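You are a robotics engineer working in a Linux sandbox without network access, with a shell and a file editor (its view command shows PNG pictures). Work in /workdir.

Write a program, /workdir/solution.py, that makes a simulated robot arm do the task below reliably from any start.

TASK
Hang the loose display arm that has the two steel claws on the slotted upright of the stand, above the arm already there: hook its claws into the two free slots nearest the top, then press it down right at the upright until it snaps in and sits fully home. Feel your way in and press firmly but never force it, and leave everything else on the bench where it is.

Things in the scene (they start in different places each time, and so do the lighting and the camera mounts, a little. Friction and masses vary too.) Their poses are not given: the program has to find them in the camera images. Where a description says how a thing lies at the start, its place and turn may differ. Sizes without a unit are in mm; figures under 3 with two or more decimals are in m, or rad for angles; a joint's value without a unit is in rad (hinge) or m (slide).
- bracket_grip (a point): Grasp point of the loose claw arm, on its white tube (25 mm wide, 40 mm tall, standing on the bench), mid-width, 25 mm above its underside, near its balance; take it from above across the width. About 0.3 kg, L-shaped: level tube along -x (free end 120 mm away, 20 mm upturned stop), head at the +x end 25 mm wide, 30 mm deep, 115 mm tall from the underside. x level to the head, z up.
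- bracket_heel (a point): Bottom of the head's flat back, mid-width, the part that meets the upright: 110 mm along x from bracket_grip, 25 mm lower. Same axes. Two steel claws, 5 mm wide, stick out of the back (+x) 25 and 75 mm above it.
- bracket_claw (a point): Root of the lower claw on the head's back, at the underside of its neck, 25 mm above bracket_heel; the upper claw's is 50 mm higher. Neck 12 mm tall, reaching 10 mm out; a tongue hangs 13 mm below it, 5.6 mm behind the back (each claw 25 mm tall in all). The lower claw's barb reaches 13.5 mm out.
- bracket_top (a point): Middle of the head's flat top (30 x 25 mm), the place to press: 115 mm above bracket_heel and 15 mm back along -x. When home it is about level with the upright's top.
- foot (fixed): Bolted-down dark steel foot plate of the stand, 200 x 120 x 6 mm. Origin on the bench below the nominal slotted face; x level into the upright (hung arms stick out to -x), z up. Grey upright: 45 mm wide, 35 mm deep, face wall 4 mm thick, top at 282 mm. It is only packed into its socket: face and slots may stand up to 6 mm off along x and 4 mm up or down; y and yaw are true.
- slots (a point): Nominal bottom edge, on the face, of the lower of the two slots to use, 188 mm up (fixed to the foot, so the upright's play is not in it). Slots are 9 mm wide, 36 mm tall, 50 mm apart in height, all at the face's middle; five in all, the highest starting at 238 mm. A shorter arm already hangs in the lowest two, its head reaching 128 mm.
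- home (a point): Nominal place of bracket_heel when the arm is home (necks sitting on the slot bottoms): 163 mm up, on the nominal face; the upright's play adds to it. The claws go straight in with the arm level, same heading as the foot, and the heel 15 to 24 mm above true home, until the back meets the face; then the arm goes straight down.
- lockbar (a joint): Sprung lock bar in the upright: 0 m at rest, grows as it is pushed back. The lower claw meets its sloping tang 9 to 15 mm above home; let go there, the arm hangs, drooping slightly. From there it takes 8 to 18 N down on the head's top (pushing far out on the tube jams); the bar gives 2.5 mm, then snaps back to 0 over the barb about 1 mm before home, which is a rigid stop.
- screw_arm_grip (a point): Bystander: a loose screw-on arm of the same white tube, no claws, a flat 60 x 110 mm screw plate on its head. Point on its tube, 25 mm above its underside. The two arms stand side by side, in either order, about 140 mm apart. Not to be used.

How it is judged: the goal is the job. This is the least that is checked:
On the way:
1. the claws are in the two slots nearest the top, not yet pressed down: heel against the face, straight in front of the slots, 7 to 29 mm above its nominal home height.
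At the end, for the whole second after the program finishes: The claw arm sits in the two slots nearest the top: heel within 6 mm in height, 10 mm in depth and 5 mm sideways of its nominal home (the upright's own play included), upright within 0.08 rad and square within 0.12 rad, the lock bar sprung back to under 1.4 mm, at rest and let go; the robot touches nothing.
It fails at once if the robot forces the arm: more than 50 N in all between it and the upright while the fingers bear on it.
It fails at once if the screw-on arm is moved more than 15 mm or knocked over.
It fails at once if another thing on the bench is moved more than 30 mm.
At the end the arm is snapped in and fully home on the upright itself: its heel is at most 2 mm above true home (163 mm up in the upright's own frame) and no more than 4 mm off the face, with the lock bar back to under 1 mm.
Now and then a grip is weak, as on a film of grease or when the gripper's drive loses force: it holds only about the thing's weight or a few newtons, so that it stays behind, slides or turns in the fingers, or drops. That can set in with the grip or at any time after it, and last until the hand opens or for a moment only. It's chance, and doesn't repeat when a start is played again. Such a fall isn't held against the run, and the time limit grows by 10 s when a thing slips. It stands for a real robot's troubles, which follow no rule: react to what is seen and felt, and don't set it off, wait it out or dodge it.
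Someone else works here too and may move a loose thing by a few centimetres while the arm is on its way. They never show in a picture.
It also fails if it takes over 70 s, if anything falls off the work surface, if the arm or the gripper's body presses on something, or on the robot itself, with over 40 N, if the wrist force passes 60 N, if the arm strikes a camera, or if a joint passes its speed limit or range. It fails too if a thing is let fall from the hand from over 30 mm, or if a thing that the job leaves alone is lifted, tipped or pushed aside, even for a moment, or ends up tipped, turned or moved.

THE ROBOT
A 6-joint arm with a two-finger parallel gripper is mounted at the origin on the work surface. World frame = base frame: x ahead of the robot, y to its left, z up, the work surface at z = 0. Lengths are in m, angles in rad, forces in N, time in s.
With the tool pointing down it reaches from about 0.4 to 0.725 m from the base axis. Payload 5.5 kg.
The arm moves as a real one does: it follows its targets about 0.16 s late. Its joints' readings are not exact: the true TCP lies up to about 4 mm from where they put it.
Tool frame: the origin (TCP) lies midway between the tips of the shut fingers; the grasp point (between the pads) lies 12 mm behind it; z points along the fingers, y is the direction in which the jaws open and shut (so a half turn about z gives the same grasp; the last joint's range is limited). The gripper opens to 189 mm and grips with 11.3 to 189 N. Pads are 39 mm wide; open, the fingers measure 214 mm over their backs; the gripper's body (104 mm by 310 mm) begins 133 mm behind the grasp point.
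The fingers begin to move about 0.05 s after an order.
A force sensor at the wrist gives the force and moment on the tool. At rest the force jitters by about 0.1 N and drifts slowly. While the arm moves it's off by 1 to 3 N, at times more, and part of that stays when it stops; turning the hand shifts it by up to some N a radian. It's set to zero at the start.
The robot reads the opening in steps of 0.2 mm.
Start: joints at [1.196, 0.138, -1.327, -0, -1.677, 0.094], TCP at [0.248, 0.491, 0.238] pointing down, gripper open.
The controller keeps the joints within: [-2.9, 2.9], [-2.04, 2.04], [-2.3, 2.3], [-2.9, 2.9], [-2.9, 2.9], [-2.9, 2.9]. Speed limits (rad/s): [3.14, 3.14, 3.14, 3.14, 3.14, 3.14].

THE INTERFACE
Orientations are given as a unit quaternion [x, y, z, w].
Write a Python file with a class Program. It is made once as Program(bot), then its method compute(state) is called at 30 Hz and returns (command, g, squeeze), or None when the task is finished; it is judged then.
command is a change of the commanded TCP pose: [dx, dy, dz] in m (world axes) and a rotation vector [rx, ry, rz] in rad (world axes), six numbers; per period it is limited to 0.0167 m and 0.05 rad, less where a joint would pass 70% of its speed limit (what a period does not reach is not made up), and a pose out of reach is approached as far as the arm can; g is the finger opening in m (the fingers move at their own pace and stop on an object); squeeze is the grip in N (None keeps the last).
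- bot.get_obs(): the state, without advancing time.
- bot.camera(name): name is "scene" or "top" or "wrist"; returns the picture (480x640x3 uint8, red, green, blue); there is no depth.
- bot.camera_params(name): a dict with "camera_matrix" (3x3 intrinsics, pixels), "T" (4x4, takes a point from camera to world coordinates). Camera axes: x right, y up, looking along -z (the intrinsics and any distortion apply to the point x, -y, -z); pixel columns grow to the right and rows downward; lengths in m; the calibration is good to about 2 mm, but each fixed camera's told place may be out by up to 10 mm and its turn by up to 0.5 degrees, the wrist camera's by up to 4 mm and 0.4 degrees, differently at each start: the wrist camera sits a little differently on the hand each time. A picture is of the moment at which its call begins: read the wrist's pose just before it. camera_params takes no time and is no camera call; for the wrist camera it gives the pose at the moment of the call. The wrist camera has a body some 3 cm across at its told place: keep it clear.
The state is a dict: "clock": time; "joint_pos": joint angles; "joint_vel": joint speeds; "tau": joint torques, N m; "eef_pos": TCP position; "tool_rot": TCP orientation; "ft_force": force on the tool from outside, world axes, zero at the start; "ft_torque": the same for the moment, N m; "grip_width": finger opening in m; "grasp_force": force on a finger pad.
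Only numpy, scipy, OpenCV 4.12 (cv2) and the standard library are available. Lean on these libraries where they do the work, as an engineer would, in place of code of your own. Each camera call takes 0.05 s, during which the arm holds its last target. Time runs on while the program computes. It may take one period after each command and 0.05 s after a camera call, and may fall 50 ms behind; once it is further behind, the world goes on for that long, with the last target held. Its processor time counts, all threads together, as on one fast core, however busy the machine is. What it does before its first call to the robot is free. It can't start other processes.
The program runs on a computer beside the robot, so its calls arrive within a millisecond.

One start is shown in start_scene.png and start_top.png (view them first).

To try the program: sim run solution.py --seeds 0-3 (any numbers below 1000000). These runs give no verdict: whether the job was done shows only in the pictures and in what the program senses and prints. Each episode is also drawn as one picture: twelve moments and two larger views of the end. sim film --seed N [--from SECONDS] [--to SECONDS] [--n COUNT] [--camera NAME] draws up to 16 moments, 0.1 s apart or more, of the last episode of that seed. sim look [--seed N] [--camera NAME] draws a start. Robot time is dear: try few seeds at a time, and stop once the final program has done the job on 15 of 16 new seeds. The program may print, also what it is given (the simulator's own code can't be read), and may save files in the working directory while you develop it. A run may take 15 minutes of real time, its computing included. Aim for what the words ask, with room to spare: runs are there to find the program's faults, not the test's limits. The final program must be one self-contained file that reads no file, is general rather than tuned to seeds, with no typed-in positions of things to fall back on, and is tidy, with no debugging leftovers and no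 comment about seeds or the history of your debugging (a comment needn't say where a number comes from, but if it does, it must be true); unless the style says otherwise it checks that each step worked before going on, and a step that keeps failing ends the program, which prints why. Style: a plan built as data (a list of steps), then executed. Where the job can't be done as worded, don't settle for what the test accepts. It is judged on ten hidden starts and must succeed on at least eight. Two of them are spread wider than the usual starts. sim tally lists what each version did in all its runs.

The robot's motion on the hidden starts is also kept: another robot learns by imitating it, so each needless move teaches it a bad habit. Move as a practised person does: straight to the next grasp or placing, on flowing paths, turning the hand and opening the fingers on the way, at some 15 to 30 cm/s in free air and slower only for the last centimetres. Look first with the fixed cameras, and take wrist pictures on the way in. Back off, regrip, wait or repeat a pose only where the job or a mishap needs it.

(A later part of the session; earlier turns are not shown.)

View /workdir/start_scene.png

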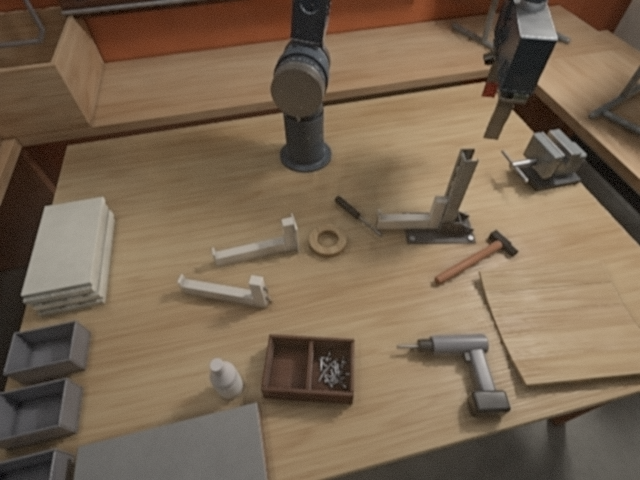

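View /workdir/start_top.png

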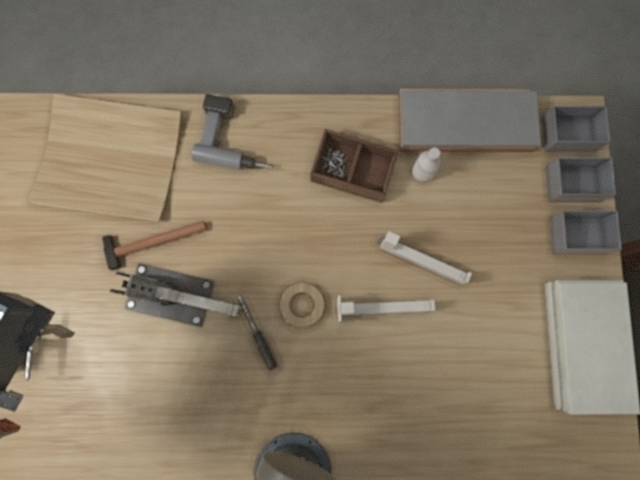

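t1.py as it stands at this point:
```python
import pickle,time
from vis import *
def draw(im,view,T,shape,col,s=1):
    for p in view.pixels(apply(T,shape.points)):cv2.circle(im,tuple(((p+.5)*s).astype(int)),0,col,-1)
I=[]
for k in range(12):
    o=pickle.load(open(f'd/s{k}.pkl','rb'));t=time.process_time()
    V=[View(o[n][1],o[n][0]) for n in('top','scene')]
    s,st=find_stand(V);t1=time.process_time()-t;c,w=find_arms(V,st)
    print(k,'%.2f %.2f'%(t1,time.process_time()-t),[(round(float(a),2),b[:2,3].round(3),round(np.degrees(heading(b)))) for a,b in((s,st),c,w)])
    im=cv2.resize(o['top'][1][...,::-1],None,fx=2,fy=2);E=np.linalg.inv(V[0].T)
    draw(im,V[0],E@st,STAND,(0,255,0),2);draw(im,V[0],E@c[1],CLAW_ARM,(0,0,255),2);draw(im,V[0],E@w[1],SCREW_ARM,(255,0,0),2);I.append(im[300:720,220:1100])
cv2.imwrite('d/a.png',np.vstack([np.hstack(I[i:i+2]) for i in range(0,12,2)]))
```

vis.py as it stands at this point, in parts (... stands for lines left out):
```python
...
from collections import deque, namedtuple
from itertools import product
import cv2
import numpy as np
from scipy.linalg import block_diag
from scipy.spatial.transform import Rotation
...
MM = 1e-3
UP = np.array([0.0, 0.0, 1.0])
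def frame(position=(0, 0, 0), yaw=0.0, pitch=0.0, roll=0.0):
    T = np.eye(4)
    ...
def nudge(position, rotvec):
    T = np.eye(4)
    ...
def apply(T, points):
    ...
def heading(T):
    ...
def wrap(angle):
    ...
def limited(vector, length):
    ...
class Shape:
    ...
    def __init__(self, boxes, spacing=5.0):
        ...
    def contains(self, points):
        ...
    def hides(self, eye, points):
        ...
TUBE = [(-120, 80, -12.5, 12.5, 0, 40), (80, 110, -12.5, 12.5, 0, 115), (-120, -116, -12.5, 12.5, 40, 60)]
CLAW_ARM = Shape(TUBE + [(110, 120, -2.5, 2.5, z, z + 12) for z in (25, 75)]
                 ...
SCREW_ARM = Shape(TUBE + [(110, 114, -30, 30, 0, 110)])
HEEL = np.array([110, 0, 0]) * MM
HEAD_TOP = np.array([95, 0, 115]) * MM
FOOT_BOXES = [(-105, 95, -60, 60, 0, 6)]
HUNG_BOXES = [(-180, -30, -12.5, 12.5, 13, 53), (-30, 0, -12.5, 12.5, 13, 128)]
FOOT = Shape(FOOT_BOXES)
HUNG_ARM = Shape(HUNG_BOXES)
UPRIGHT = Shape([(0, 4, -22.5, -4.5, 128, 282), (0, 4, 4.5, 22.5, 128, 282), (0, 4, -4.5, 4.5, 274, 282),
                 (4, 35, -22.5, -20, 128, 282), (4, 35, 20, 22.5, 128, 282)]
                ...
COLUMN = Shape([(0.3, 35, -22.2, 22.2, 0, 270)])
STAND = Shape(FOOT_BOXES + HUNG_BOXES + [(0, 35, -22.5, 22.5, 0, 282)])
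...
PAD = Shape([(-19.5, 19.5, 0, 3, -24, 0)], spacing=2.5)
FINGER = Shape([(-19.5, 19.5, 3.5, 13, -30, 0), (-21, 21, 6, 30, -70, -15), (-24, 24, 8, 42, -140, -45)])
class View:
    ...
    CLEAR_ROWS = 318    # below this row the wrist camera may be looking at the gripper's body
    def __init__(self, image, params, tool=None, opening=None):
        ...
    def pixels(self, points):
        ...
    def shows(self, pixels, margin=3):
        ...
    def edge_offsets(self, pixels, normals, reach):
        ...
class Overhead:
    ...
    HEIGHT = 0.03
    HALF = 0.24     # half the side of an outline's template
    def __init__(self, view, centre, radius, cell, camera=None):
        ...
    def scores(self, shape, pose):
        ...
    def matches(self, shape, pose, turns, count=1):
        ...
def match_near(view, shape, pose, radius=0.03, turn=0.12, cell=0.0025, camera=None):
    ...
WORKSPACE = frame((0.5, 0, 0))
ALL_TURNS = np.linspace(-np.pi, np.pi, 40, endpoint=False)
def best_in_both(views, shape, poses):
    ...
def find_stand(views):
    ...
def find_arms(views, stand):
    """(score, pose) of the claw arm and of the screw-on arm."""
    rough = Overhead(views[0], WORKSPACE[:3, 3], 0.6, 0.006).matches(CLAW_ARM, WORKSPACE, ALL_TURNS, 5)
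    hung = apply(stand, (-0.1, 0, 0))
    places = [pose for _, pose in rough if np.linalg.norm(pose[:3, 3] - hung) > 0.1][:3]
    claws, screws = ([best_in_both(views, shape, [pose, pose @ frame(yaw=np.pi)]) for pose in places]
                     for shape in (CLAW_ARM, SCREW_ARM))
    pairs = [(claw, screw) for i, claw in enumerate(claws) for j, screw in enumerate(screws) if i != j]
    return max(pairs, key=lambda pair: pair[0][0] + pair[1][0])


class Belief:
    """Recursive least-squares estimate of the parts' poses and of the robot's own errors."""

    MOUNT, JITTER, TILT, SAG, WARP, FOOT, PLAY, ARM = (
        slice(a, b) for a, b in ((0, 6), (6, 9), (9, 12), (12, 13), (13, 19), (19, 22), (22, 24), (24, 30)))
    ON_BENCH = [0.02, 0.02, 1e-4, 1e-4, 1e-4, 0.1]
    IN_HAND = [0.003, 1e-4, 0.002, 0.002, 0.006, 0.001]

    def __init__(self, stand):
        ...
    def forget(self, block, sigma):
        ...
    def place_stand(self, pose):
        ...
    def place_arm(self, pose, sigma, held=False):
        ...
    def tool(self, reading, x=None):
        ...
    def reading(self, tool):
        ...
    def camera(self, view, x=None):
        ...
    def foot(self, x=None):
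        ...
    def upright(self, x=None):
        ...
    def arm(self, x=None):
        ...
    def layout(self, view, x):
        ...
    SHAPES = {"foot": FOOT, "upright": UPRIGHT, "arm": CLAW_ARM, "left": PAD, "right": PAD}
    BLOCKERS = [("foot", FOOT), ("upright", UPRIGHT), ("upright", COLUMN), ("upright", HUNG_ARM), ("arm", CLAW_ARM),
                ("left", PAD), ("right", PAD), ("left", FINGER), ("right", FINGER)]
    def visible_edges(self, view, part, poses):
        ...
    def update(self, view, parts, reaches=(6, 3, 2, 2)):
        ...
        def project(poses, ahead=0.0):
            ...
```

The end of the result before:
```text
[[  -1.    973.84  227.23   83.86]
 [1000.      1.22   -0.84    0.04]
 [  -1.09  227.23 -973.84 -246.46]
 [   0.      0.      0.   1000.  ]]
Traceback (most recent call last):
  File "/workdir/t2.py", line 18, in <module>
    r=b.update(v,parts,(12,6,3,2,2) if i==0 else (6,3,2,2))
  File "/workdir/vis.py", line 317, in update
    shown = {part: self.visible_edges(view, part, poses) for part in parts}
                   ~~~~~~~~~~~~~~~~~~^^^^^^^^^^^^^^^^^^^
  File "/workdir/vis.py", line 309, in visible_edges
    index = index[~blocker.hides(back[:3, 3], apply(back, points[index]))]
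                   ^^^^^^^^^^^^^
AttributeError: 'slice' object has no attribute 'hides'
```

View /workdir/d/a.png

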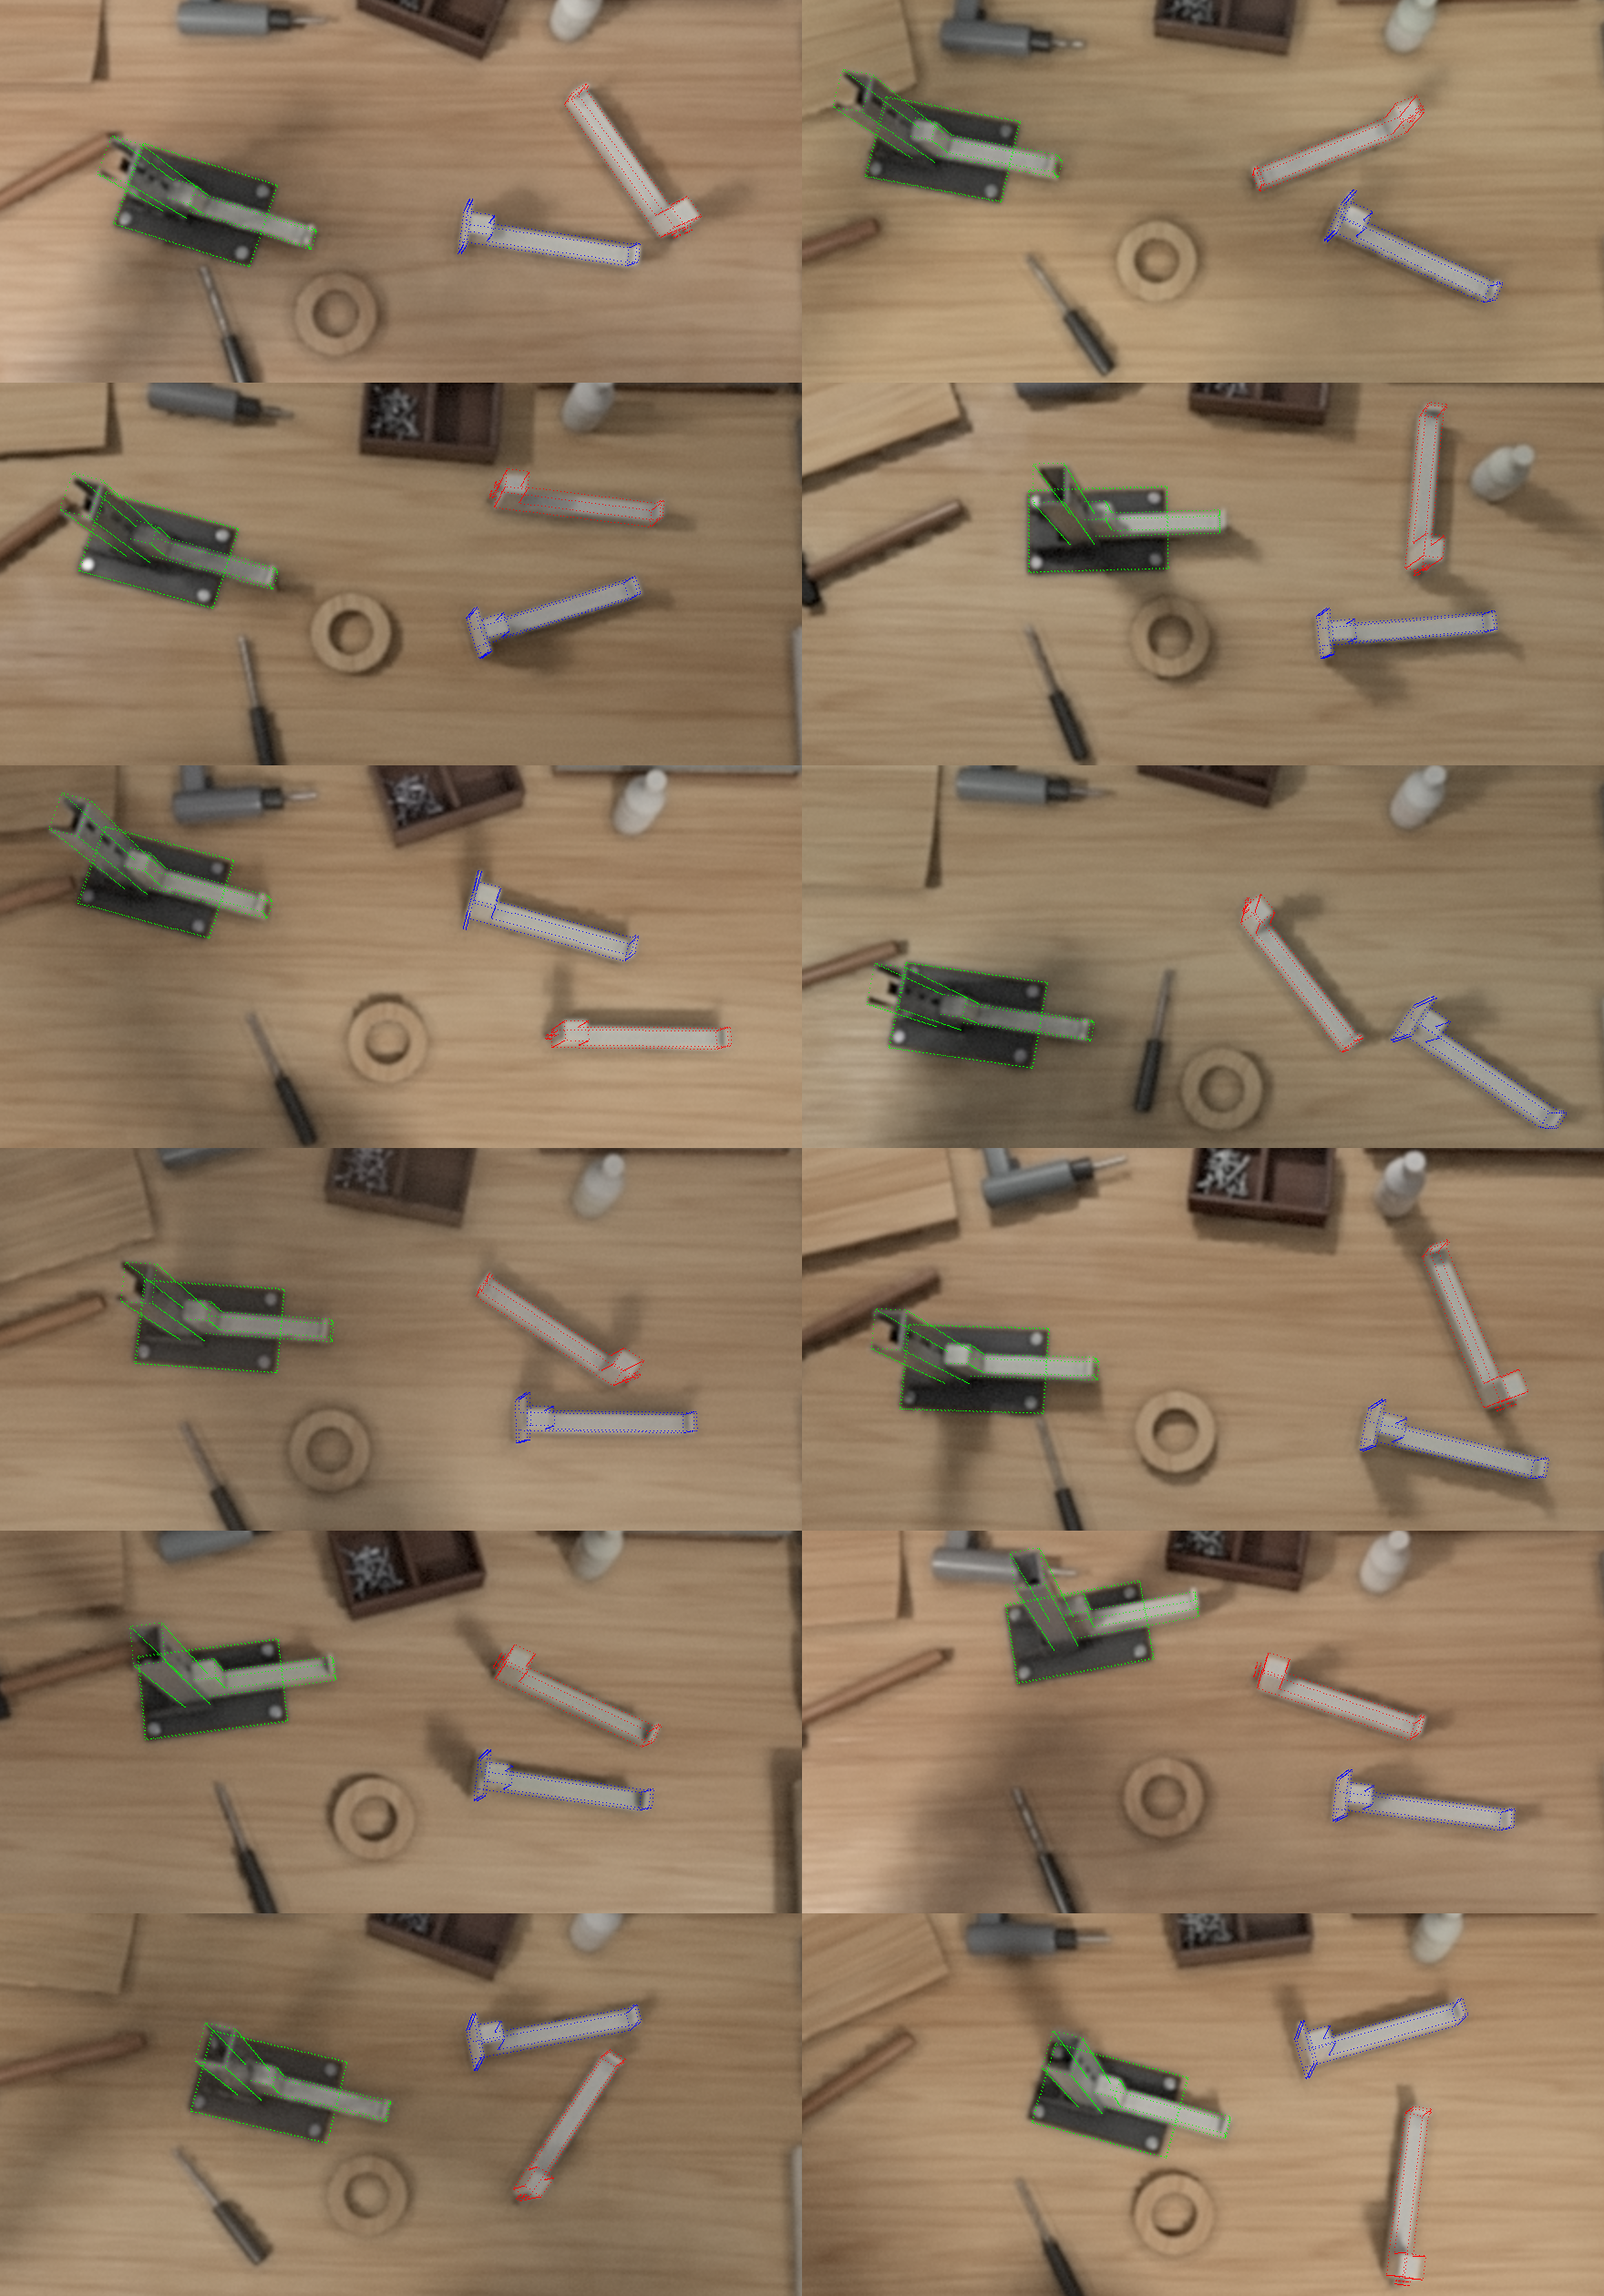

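```bash
cd /workdir; sed -i 's/WARP, FOOT, PLAY/WARP, BASE, PLAY/; s/self\.FOOT/self.BASE/g' vis.py; export OMP_NUM_THREADS=1 OPENBLAS_NUM_THREADS=1; python3 t2.py; cat > t3.py <<'E'
import pickle
from vis import *
np.set_printoptions(precision=2,suppress=True,linewidth=220)
I=[];X=[]
for k in range(12):
    o=pickle.load(open(f'd/s{k}.pkl','rb'));st=o['st'];p,im=o['wrist']
    T=np.eye(4);T[:3,:3]=Rotation.from_quat(st['tool_rot']).as_matrix();T[:3,3]=st['eef_pos']
    b=Belief(frame((.636,.306,0),1.3));v=View(im,p,T,st['grip_width'])
    r=b.update(v,['left','right'],(12,6,3,2,2));print(r,b.x[:6]*1e3);X.append(b.x[:6]*1e3)
    S=7;o=cv2.resize(im[...,::-1],None,fx=S,fy=S,interpolation=2);po=b.layout(v,b.x)
    for n in ('left','right'):
        for q in v.pixels(apply(po[n],PAD.points[b.visible_edges(v,n,po)])):cv2.circle(o,tuple(((q+.5)*S).astype(int)),1,(0,255,0),-1)
    I.append(np.hstack([o[230*S:350*S,125*S:195*S],o[230*S:350*S,445*S:515*S]]))
print(np.mean(X,0))
cv2.imwrite('d/b.png',np.vstack([np.hstack(I[:2]),np.hstack(I[2:4])]))
E
python3 t3.py
```

View /workdir/d/a.png

View /workdir/d/b.png

```text
[[  -1.    973.84  227.23   83.86]
 [1000.      1.22   -0.84    0.04]
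 [  -1.09  227.23 -973.84 -246.46]
 [   0.      0.      0.   1000.  ]]
0 start 0.125 {'left': 0.53, 'right': 0.77} mount [-0.52 -1.4  -1.37 -0.48 -0.35 -3.01] tilt [ 0. -0. -0. -0.] up [636. 306.   0.] [0. 0.] arm [ 411. -380.    0.] [0. 0. 0.]
0.7252807 [636.  303.5]
2 mv 0.143 {'foot': 0.75, 'upright': 0.91} mount [-0.71 -1.72 -1.33  0.8  -1.03 -3.  ] tilt [ 0.64 -0.81 -0.05  0.49] up [638.62 303.41  -0.17] [-1.99 -0.17] arm [ 411. -380.    0.] [0. 0. 0.]
3 mv 0.072 {'foot': 0.76, 'upright': 0.87} mount [-0.67 -1.74 -1.32  0.91 -0.81 -2.57] tilt [ 0.89 -0.24  1.21  0.72] up [638.6  304.37   0.35] [-1.93  0.35] arm [ 411. -380.    0.] [0. 0. 0.]
4 mv 0.074 {'foot': 0.73, 'upright': 0.82} mount [-0.73 -1.71 -1.32  0.75 -1.03 -2.65] tilt [ 0.94 -0.6   0.95  1.18] up [638.64 304.47   0.48] [-2.05  0.48] arm [ 411. -380.    0.] [0. 0. 0.]
5 mv 0.015 {'arm': None} mount [-0.73 -1.71 -1.32  0.75 -1.03 -2.65] tilt [ 0.94 -0.6   0.95  1.18] up [638.64 304.47   0.48] [-2.05  0.48] arm [ 411. -380.    0.] [0. 0. 0.]
0.6284296 [ 418.5 -380. ]
7 mv 0.105 {'arm': 0.88} mount [-0.73 -1.7  -1.32  0.72 -1.06 -2.65] tilt [ 0.97 -0.61  0.97  1.45] up [638.66 304.49   0.56] [-2.06  0.56] arm [ 417.23 -381.47   -0.  ] [  0.     0.   -19.83]
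8 above 0.094 {'arm': 0.87} mount [-0.72 -1.7  -1.31  0.69 -1.03 -2.65] tilt [ 0.95 -0.58  0.96  1.85] up [638.66 304.5    0.7 ] [-2.08  0.7 ] arm [ 417.26 -381.55   -0.  ] [ -0.    0.  -19.4]
9 mv 0.080 {'arm': 0.8} mount [-0.71 -1.7  -1.3   0.68 -0.98 -2.65] tilt [ 0.92 -0.54  0.96  2.21] up [638.66 304.51   0.84] [-2.1   0.84] arm [ 417.29 -381.6    -0.  ] [ -0.     0.   -19.14]
10 mv 0.080 {'arm': 0.76} mount [-0.74 -1.65 -1.3   0.49 -1.09 -2.64] tilt [ 1.03 -0.65  1.    2.64] up [638.73 304.56   0.89] [-2.1   0.89] arm [ 417.41 -381.71   -0.01] [ -0.     0.   -18.47]
11 mv 0.127 {'arm': 0.71} mount [-0.69 -1.65 -1.29  0.46 -0.89 -2.66] tilt [ 0.85 -0.58  0.97  3.16] up [638.7  304.53   1.13] [-2.09  1.13] arm [ 417.43 -381.77   -0.01] [ -0.    0.  -17.9]
12 down 0.092 {'arm': 0.77} mount [-0.65 -1.65 -1.28  0.45 -0.78 -2.66] tilt [ 0.76 -0.52  0.96  3.5 ] up [638.69 304.51   1.28] [-2.1   1.28] arm [ 417.45 -381.81   -0.01] [ -0.     0.   -17.56]
[-3.18  6.97 20.51]
13 held 0.069 {'arm': 0.78} mount [-0.67 -1.62 -1.29  0.37 -0.81 -2.47] tilt [ 0.82 -0.54  0.88  3.5 ] up [638.66 304.53   1.29] [-2.09  1.29] arm [-3.99  0.   20.61] [-0.07 -0.65 -0.06]
14 mv 0.081 {'arm': 0.81} mount [-0.64 -1.62 -1.29  0.34 -0.61 -2.2 ] tilt [ 0.8  -0.77  0.79  3.5 ] up [638.61 304.54   1.29] [-2.1   1.29] arm [-4.    0.02 20.6 ] [-0.38 -0.8  -0.13]
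15 mv 0.072 {'arm': 0.85} mount [-0.62 -1.62 -1.29  0.35 -0.52 -2.21] tilt [ 0.78 -0.85  0.8   3.5 ] up [638.62 304.54   1.3 ] [-2.1  1.3] arm [-4.03  0.02 20.75] [-0.44 -0.74 -0.13]
16 mv 0.069 {'arm': 0.89, 'foot': 0.89, 'upright': None} mount [-0.6  -1.76 -1.26  0.93 -0.46 -2.14] tilt [ 1.12 -1.23  1.38  4.37] up [638.65 305.21   2.  ] [-2.77  2.  ] arm [-4.07  0.02 20.8 ] [-0.41 -0.84 -0.08]
17 far 0.075 {'arm': 0.89, 'foot': 0.96, 'upright': None} mount [-0.58 -1.79 -1.25  1.04 -0.36 -2.08] tilt [ 1.34 -1.46  1.67  4.73] up [638.63 305.48   2.31] [-3.05  2.31] arm [-4.02  0.03 20.84] [-0.46 -1.59 -0.06]
18 near 0.084 {'arm': 0.79, 'foot': 1.0, 'upright': 0.94} mount [-0.59 -1.81 -1.24  1.1  -0.37 -2.15] tilt [ 0.96 -1.79  1.53  4.99] up [638.75 305.4    2.44] [-3.17  2.44] arm [-4.    0.03 20.82] [-0.59 -1.98 -0.04]
{'left': np.float64(0.48484848484848486), 'right': np.float64(0.8923076923076924)} [-0.87  2.41 -4.56  1.94  0.46  0.49]
{'left': np.float64(0.48484848484848486), 'right': np.float64(0.5384615384615384)} [ 0.8   0.73 -0.66  0.52 -0.51  0.06]
{'left': np.float64(0.48484848484848486), 'right': np.float64(0.8)} [-1.02  2.25 -3.07  1.44  1.17 -0.15]
{'left': np.float64(0.6666666666666666), 'right': np.float64(0.7076923076923077)} [-0.27  1.02 -5.91  0.98  0.23  1.2 ]
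{'left': np.float64(0.5303030303030303), 'right': np.float64(0.8153846153846154)} [-0.61 -1.32 -1.34 -0.64 -0.55 -2.59]
{'left': np.float64(0.3939393939393939), 'right': np.float64(0.7076923076923077)} [-1.38 -2.29 -3.07 -1.04  0.41  0.81]
{'left': np.float64(0.36363636363636365), 'right': np.float64(0.8)} [ 0.19 -0.06 -2.11  0.32 -0.82 -1.83]
{'left': np.float64(0.5), 'right': np.float64(0.5846153846153846)} [ 0.07  1.02 -5.06  0.85 -0.71  0.51]
{'left': np.float64(0.4393939393939394), 'right': np.float64(0.8153846153846154)} [ 0.12  0.92 -4.38  0.75 -0.75 -1.  ]
{'left': np.float64(0.3939393939393939), 'right': np.float64(0.8307692307692308)} [-1.78  0.14 -4.96  0.47  1.76  4.43]
{'left': np.float64(0.45454545454545453), 'right': np.float64(0.6461538461538462)} [ 1.09 -0.17  0.9  -0.1  -0.92 -1.04]
{'left': np.float64(0.5151515151515151), 'right': np.float64(0.7076923076923077)} [-1.83  0.19 -2.91  0.16  2.12  2.11]
[-0.46  0.4  -3.09  0.47  0.16  0.25]
```

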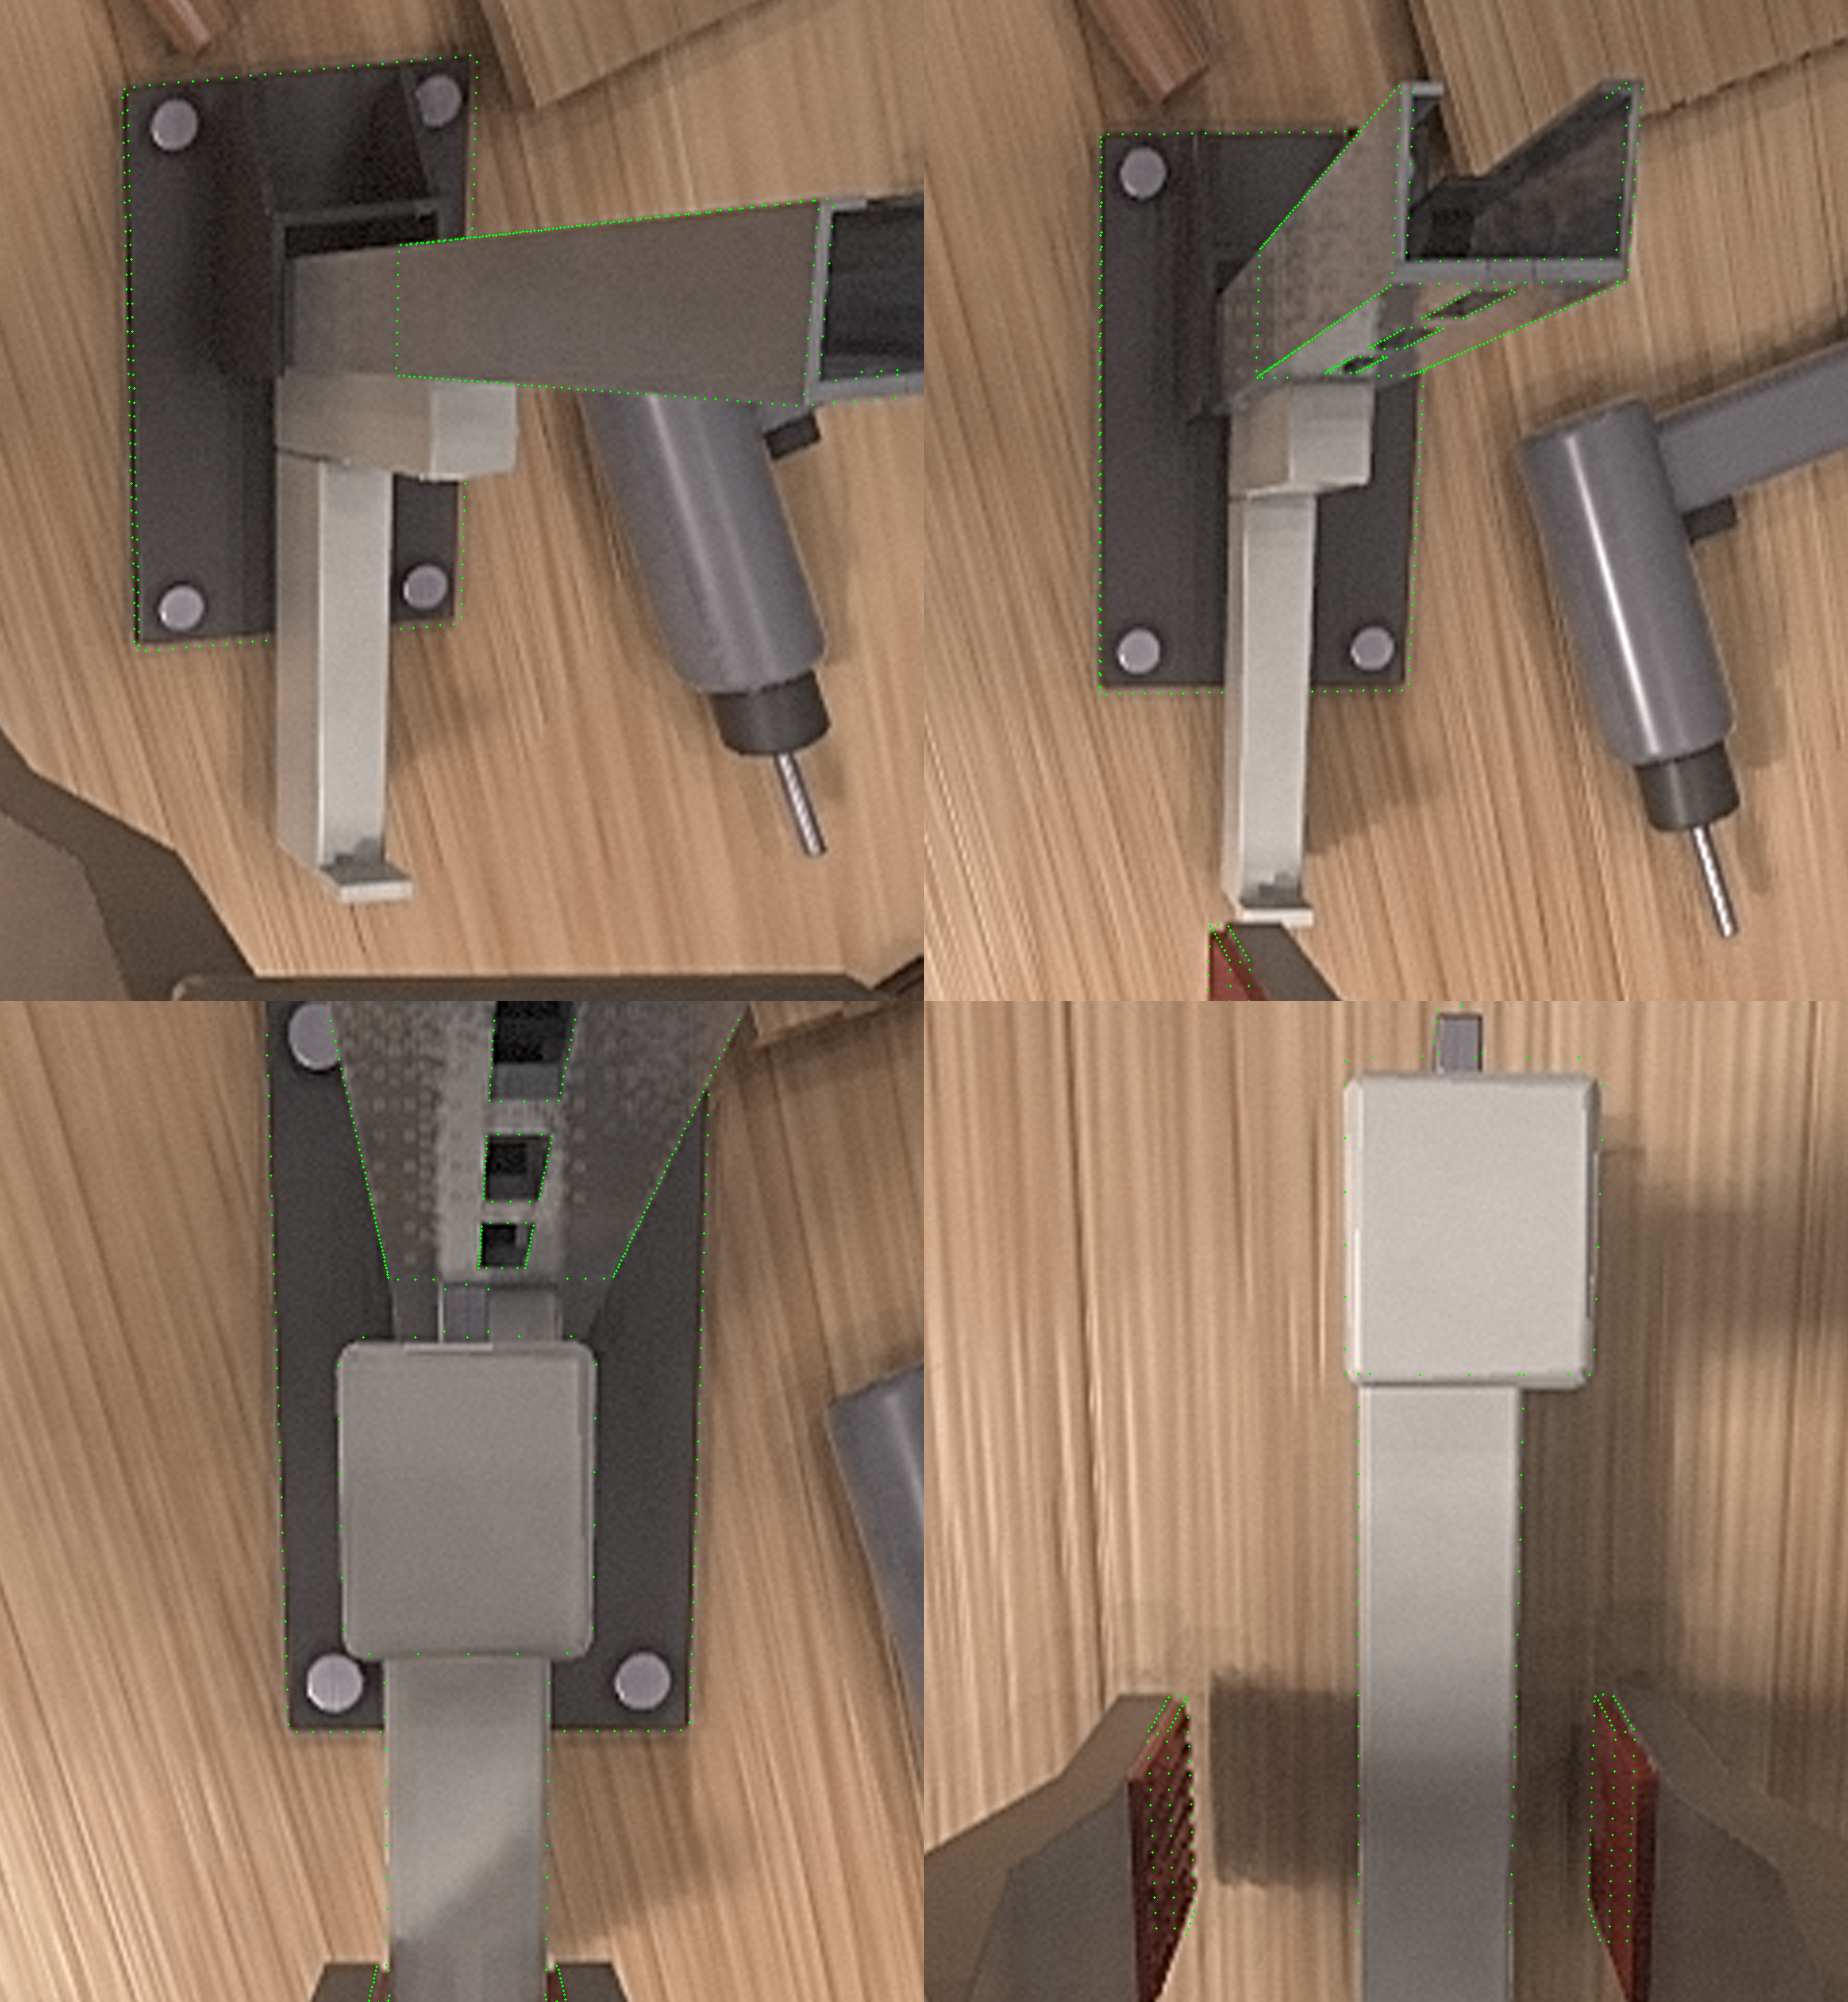

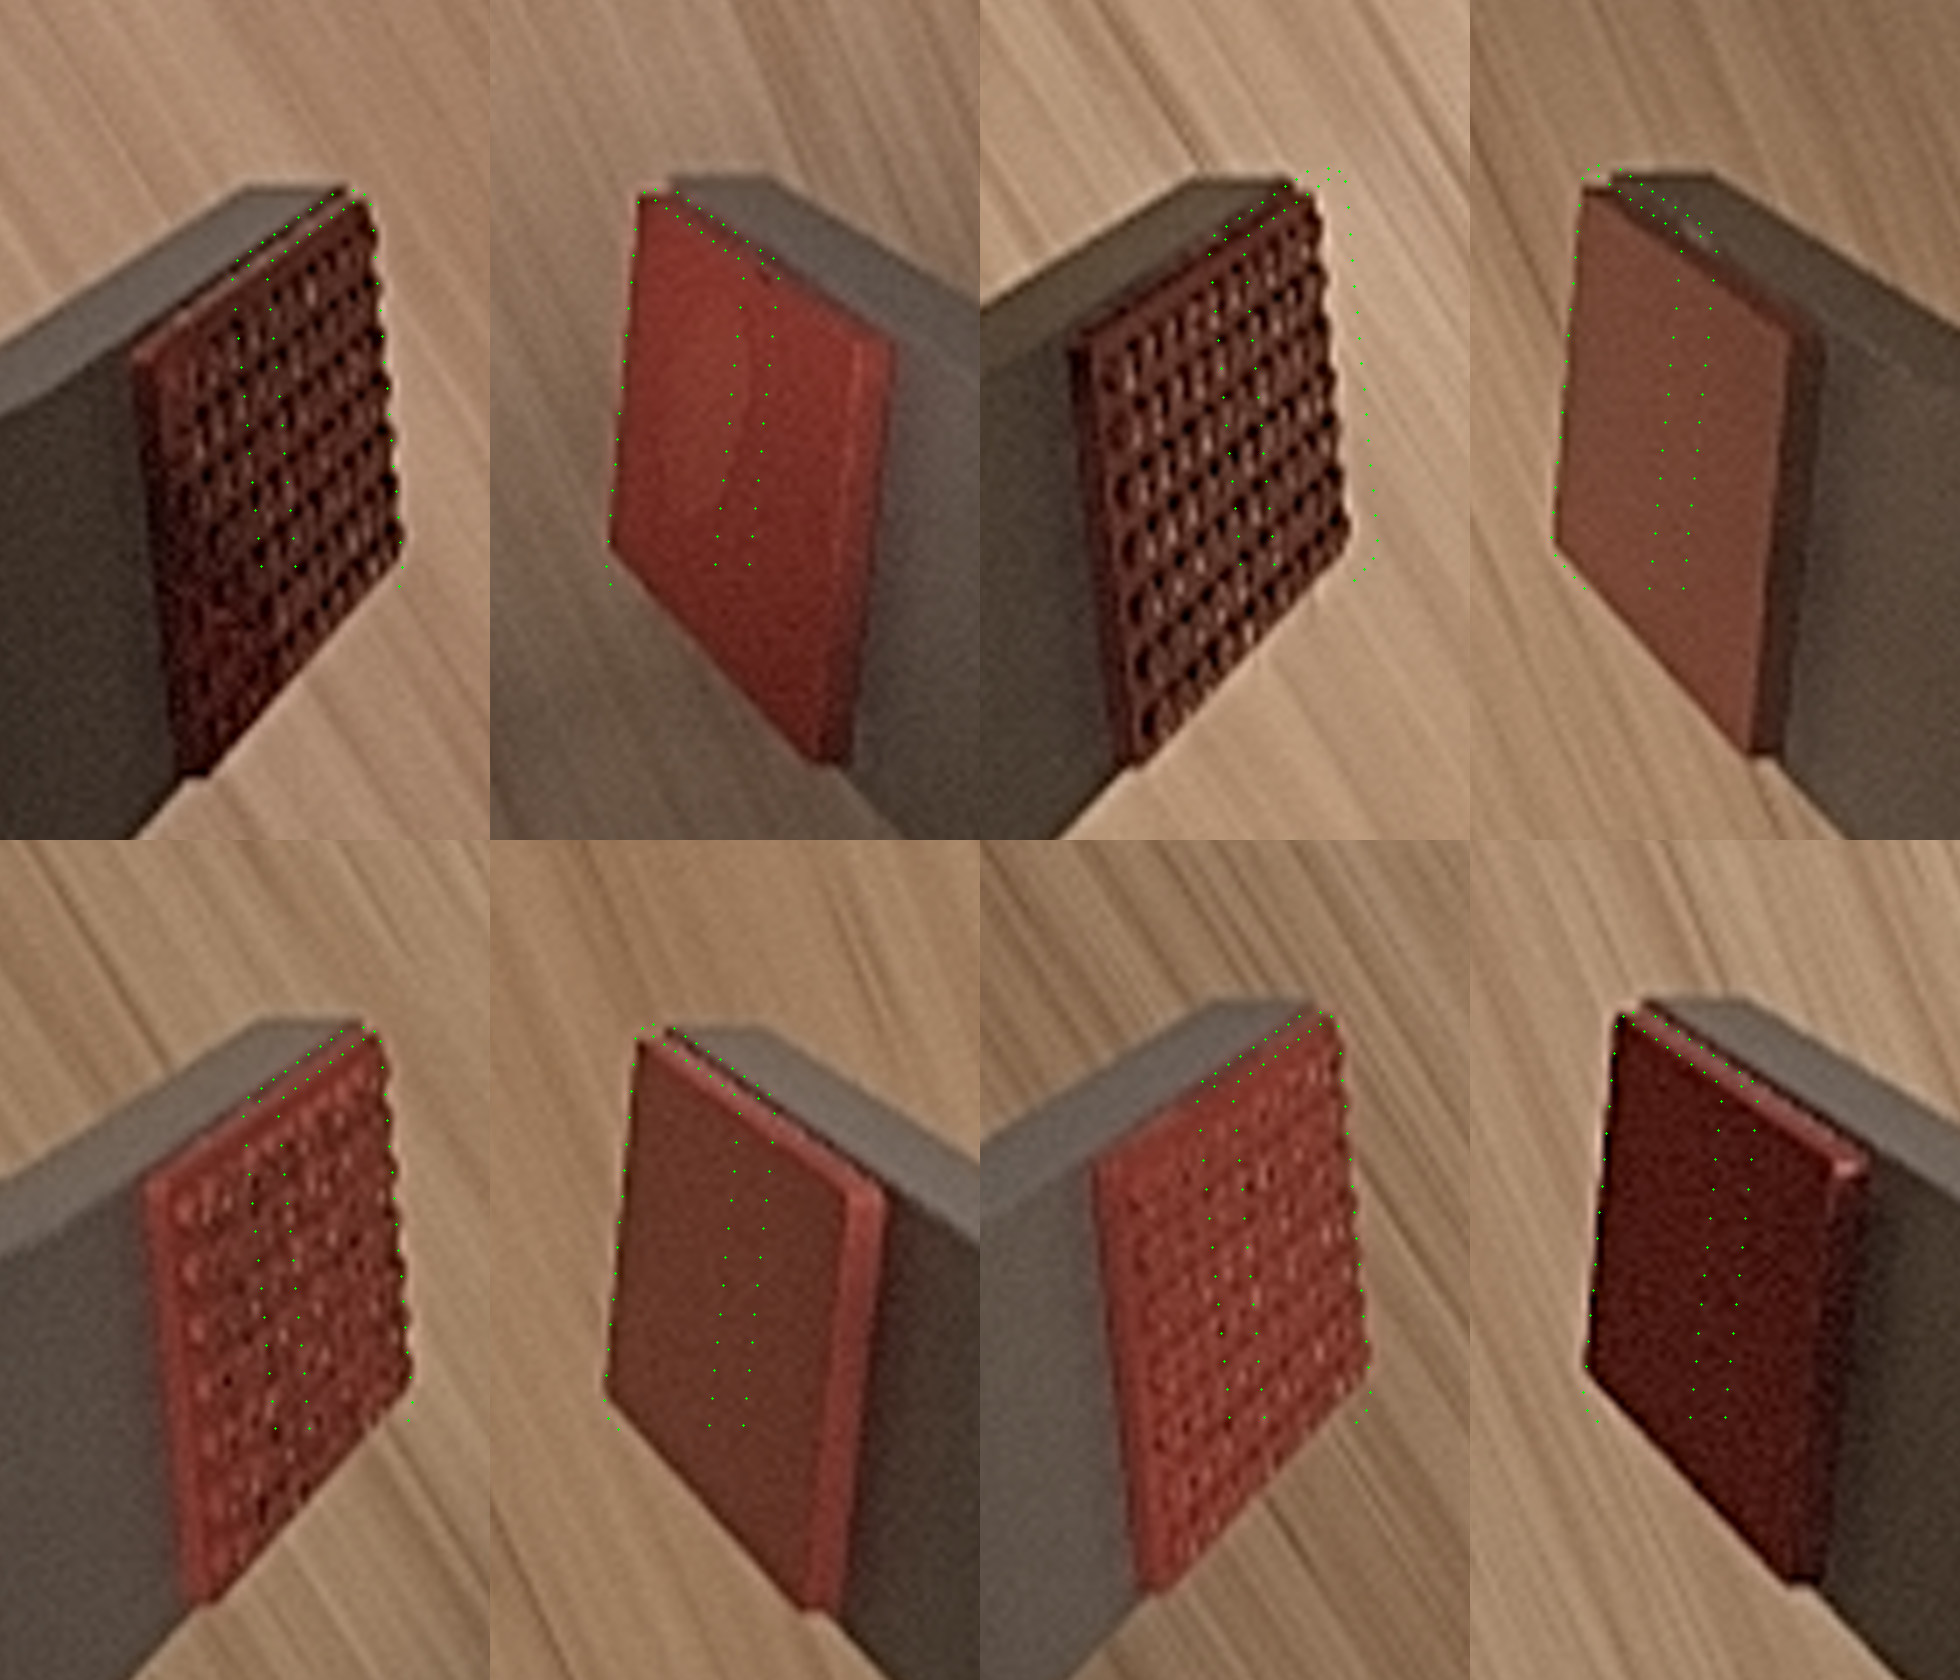

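```bash
cd /workdir; cat > t4.py <<'E'
import pickle,time,sys
from vis import *
import vis
np.set_printoptions(precision=2,suppress=True,linewidth=220)
L,P=pickle.load(open('d/ex.pkl','rb'))
def run(lin,extra):
  b=Belief(frame((.6386,.306,0),np.radians(75)));A=frame((.4174,-.3817,0),1.552);H=frame((-.004,0,.0208),roll=np.pi)
  n=len(b.x);X=np.zeros(n+6+3);sig=np.r_[np.sqrt(np.diag(b.P)),b.IN_HAND,extra];sig[6:9]=1e-5
  V={}
  for i,(tag,st,p,im) in enumerate(P):
    if i in(0,1,5,6):continue
    T=np.eye(4);T[:3,:3]=Rotation.from_quat(st['tool_rot']).as_matrix();T[:3,3]=st['eef_pos'];v=View(im,p,T,st['grip_width'])
    if lin:
        f=cv2.GaussianBlur(im[:318].astype('f'),(0,0),.7);v.warmth=(f[...,0]-f[...,2])/250
    V[i]=v
  X[:3]=[-.0006,-.0018,-.001];X[12]=.004;X[22:24]=[-.002,.002]
  for reach in (6,4,3,2,2,2,2):
    JJ=[];rr=[];ww=[];tags=[]
    for i,v in V.items():
        b.held=i>=13;b.arm_guess=H if b.held else A
        parts=['foot','upright'] if i<5 else ['arm'] if i<16 else ['arm','foot','upright']
        def xx(X):
            x=X[:n].copy()
            if b.held:x[24:30]=X[n:n+6]
            return x
        po=b.layout(v,xx(X));sh={q:b.visible_edges(v,q,po) for q in parts}
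        if 'upright' in sh:sh['upright']=sh['upright'][UPRIGHT.points[sh['upright'],2]>.129]
        def pr(X,a=0):
            po=b.layout(v,xx(X));p=v.pixels(np.vstack([apply(po[q],(b.SHAPES[q].points+a*b.SHAPES[q].along)[k]) for q,k in sh.items()]))
            d=p-v.K[:2,2];return p+d*(X[-3]+X[-2]*(d**2).sum(1,keepdims=True)/383**2)
        p=pr(X);t=pr(X,1e-3)-p;nn=t[:,::-1]*[1,-1]/np.linalg.norm(t,axis=1,keepdims=True)
        J=np.array([((pr(X+s)-p)*nn).sum(1)/1e-5 for s in np.eye(len(X))*1e-5]).T
        o,s=v.edge_offsets(p,nn,reach)
        g=lambda q:cv2.remap(v.light,q[None].astype('f'),None,1,borderMode=1)[0]+5
        J[:,-1]=np.log(g(p+nn*(o[:,None]-2))/g(p+nn*(o[:,None]+2)))
        r=o-J[:,-1]*X[-1];JJ.append(J);rr.append(r);ww.append(np.clip((s-2)/8,0,1)/(1+(r/(.3*reach))**2)**2/.36*.25);tags+=[(i,q) for q,k in sh.items() for _ in k]
    J=np.vstack(JJ);r=np.hstack(rr);w=np.hstack(ww);I=np.diag(1/sig**2)+J.T@(w[:,None]*J)
    X=X+np.linalg.solve(I,J.T@(w*r)-X/sig**2)
  sd=np.sqrt(np.diag(np.linalg.inv(I)))
  print(lin,'med',np.median(abs(r)).round(3),'in',(abs(r)<.7).mean().round(3),'mount',X[:6]*1e3,'tilt,sag',X[9:13]*1e3,'warp',X[13:19]*1e3,'play',X[22:24]*1e3,'hand',X[n:n+6]*1e3,'lens',X[-3:]*[1e3,1e3,1],sd[-3:]*[1e3,1e3,1])
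for lin in (0,1):
  for e in ([1e-6]*3,[.01,1e-6,1e-6],[.01,.03,1e-6],[.01,.03,1],[1e-6,1e-6,1]):run(lin,e)
E
OMP_NUM_THREADS=1 OPENBLAS_NUM_THREADS=1 python3 t4.py
```

```text
0 med 0.26 in 0.889 mount [-0.48 -1.79  1.62  0.46  0.29 -0.93] tilt,sag [ 0.79 -2.74  0.91  3.54] warp [ 2.23 -1.71 -2.64  4.37 -1.32 -3.31] play [-3.45  3.84] hand [ 0.2   0.    2.29 -0.67 -1.87  0.16] lens [-0. -0.  0.] [0. 0. 0.]
0 med 0.259 in 0.889 mount [-0.47 -1.43  0.35 -0.51  0.35 -0.98] tilt,sag [ 0.39 -2.63  0.85  2.4 ] warp [ 2.68 -1.8  -2.68  4.77 -1.14 -3.62] play [-3.39  2.64] hand [ 0.21  0.    2.   -0.64 -1.11  0.15] lens [-6.12 -0.    0.  ] [3.52 0.   0.  ]
0 med 0.248 in 0.889 mount [-0.47 -1.7   0.02 -0.61  0.37 -1.41] tilt,sag [ 0.74 -2.54  0.18  2.03] warp [ 2.71 -1.68 -1.88  4.98 -0.06 -4.75] play [-3.37  3.14] hand [-0.09  0.    1.8  -0.54 -1.22  0.11] lens [ -5.09 -12.17   0.  ] [3.54 4.86 0.  ]
0 med 0.246 in 0.891 mount [-0.47 -1.69  0.02 -0.61  0.36 -1.41] tilt,sag [ 0.74 -2.53  0.18  2.03] warp [ 2.7  -1.69 -1.89  4.99 -0.08 -4.75] play [-3.36  3.14] hand [-0.1   0.    1.8  -0.53 -1.2   0.11] lens [ -5.11 -12.09   0.  ] [3.54 4.9  0.07]
0 med 0.26 in 0.886 mount [-0.49 -1.77  1.61  0.49  0.26 -0.9 ] tilt,sag [ 0.84 -2.75  0.89  3.51] warp [ 2.21 -1.68 -2.59  4.29 -1.4  -3.43] play [-3.46  3.79] hand [ 0.2   0.    2.26 -0.68 -1.72  0.15] lens [-0.   -0.    0.03] [0.   0.   0.07]
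1 med 0.255 in 0.898 mount [-0.49 -1.16  1.9   1.33  0.15 -0.78] tilt,sag [ 0.07 -2.37  0.96  3.78] warp [ 0.89 -0.66 -1.64  3.73 -2.31 -4.71] play [-3.39  4.55] hand [ 0.92  0.    2.44 -0.6  -1.49  0.15] lens [-0. -0. -0.] [0. 0. 0.]
1 med 0.251 in 0.895 mount [-0.47 -0.83  0.48  0.09  0.23 -0.87] tilt,sag [-0.17 -2.38  0.89  2.43] warp [ 1.42 -0.86 -1.77  4.04 -1.47 -3.99] play [-3.34  3.2 ] hand [ 0.89  0.    2.02 -0.59 -1.44  0.15] lens [-6.06 -0.   -0.  ] [3.52 0.   0.  ]
1 med 0.255 in 0.895 mount [-0.48 -0.95  0.42  0.06  0.23 -0.99] tilt,sag [-0.07 -2.35  0.75  2.36] warp [ 1.43 -0.9  -1.67  4.09 -1.25 -4.24] play [-3.33  3.26] hand [ 0.77  0.    1.97 -0.57 -1.48  0.14] lens [-5.69 -2.57 -0.  ] [3.54 5.03 0.  ]
1 med 0.252 in 0.89 mount [-0.47 -0.93  0.4  -0.05  0.23 -1.01] tilt,sag [-0.12 -2.3   0.76  2.37] warp [ 1.36 -0.91 -1.7   4.17 -1.23 -4.16] play [-3.3   3.31] hand [ 0.78  0.    2.   -0.53 -1.55  0.14] lens [-5.95 -2.53 -0.05] [3.53 5.07 0.07]
1 med 0.253 in 0.901 mount [-0.48 -1.15  1.93  1.29  0.15 -0.78] tilt,sag [-0.01 -2.32  0.97  3.84] warp [ 0.86 -0.66 -1.66  3.75 -2.31 -4.63] play [-3.36  4.64] hand [ 0.93  0.    2.48 -0.58 -1.51  0.15] lens [-0.   -0.   -0.03] [0.   0.   0.07]
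```

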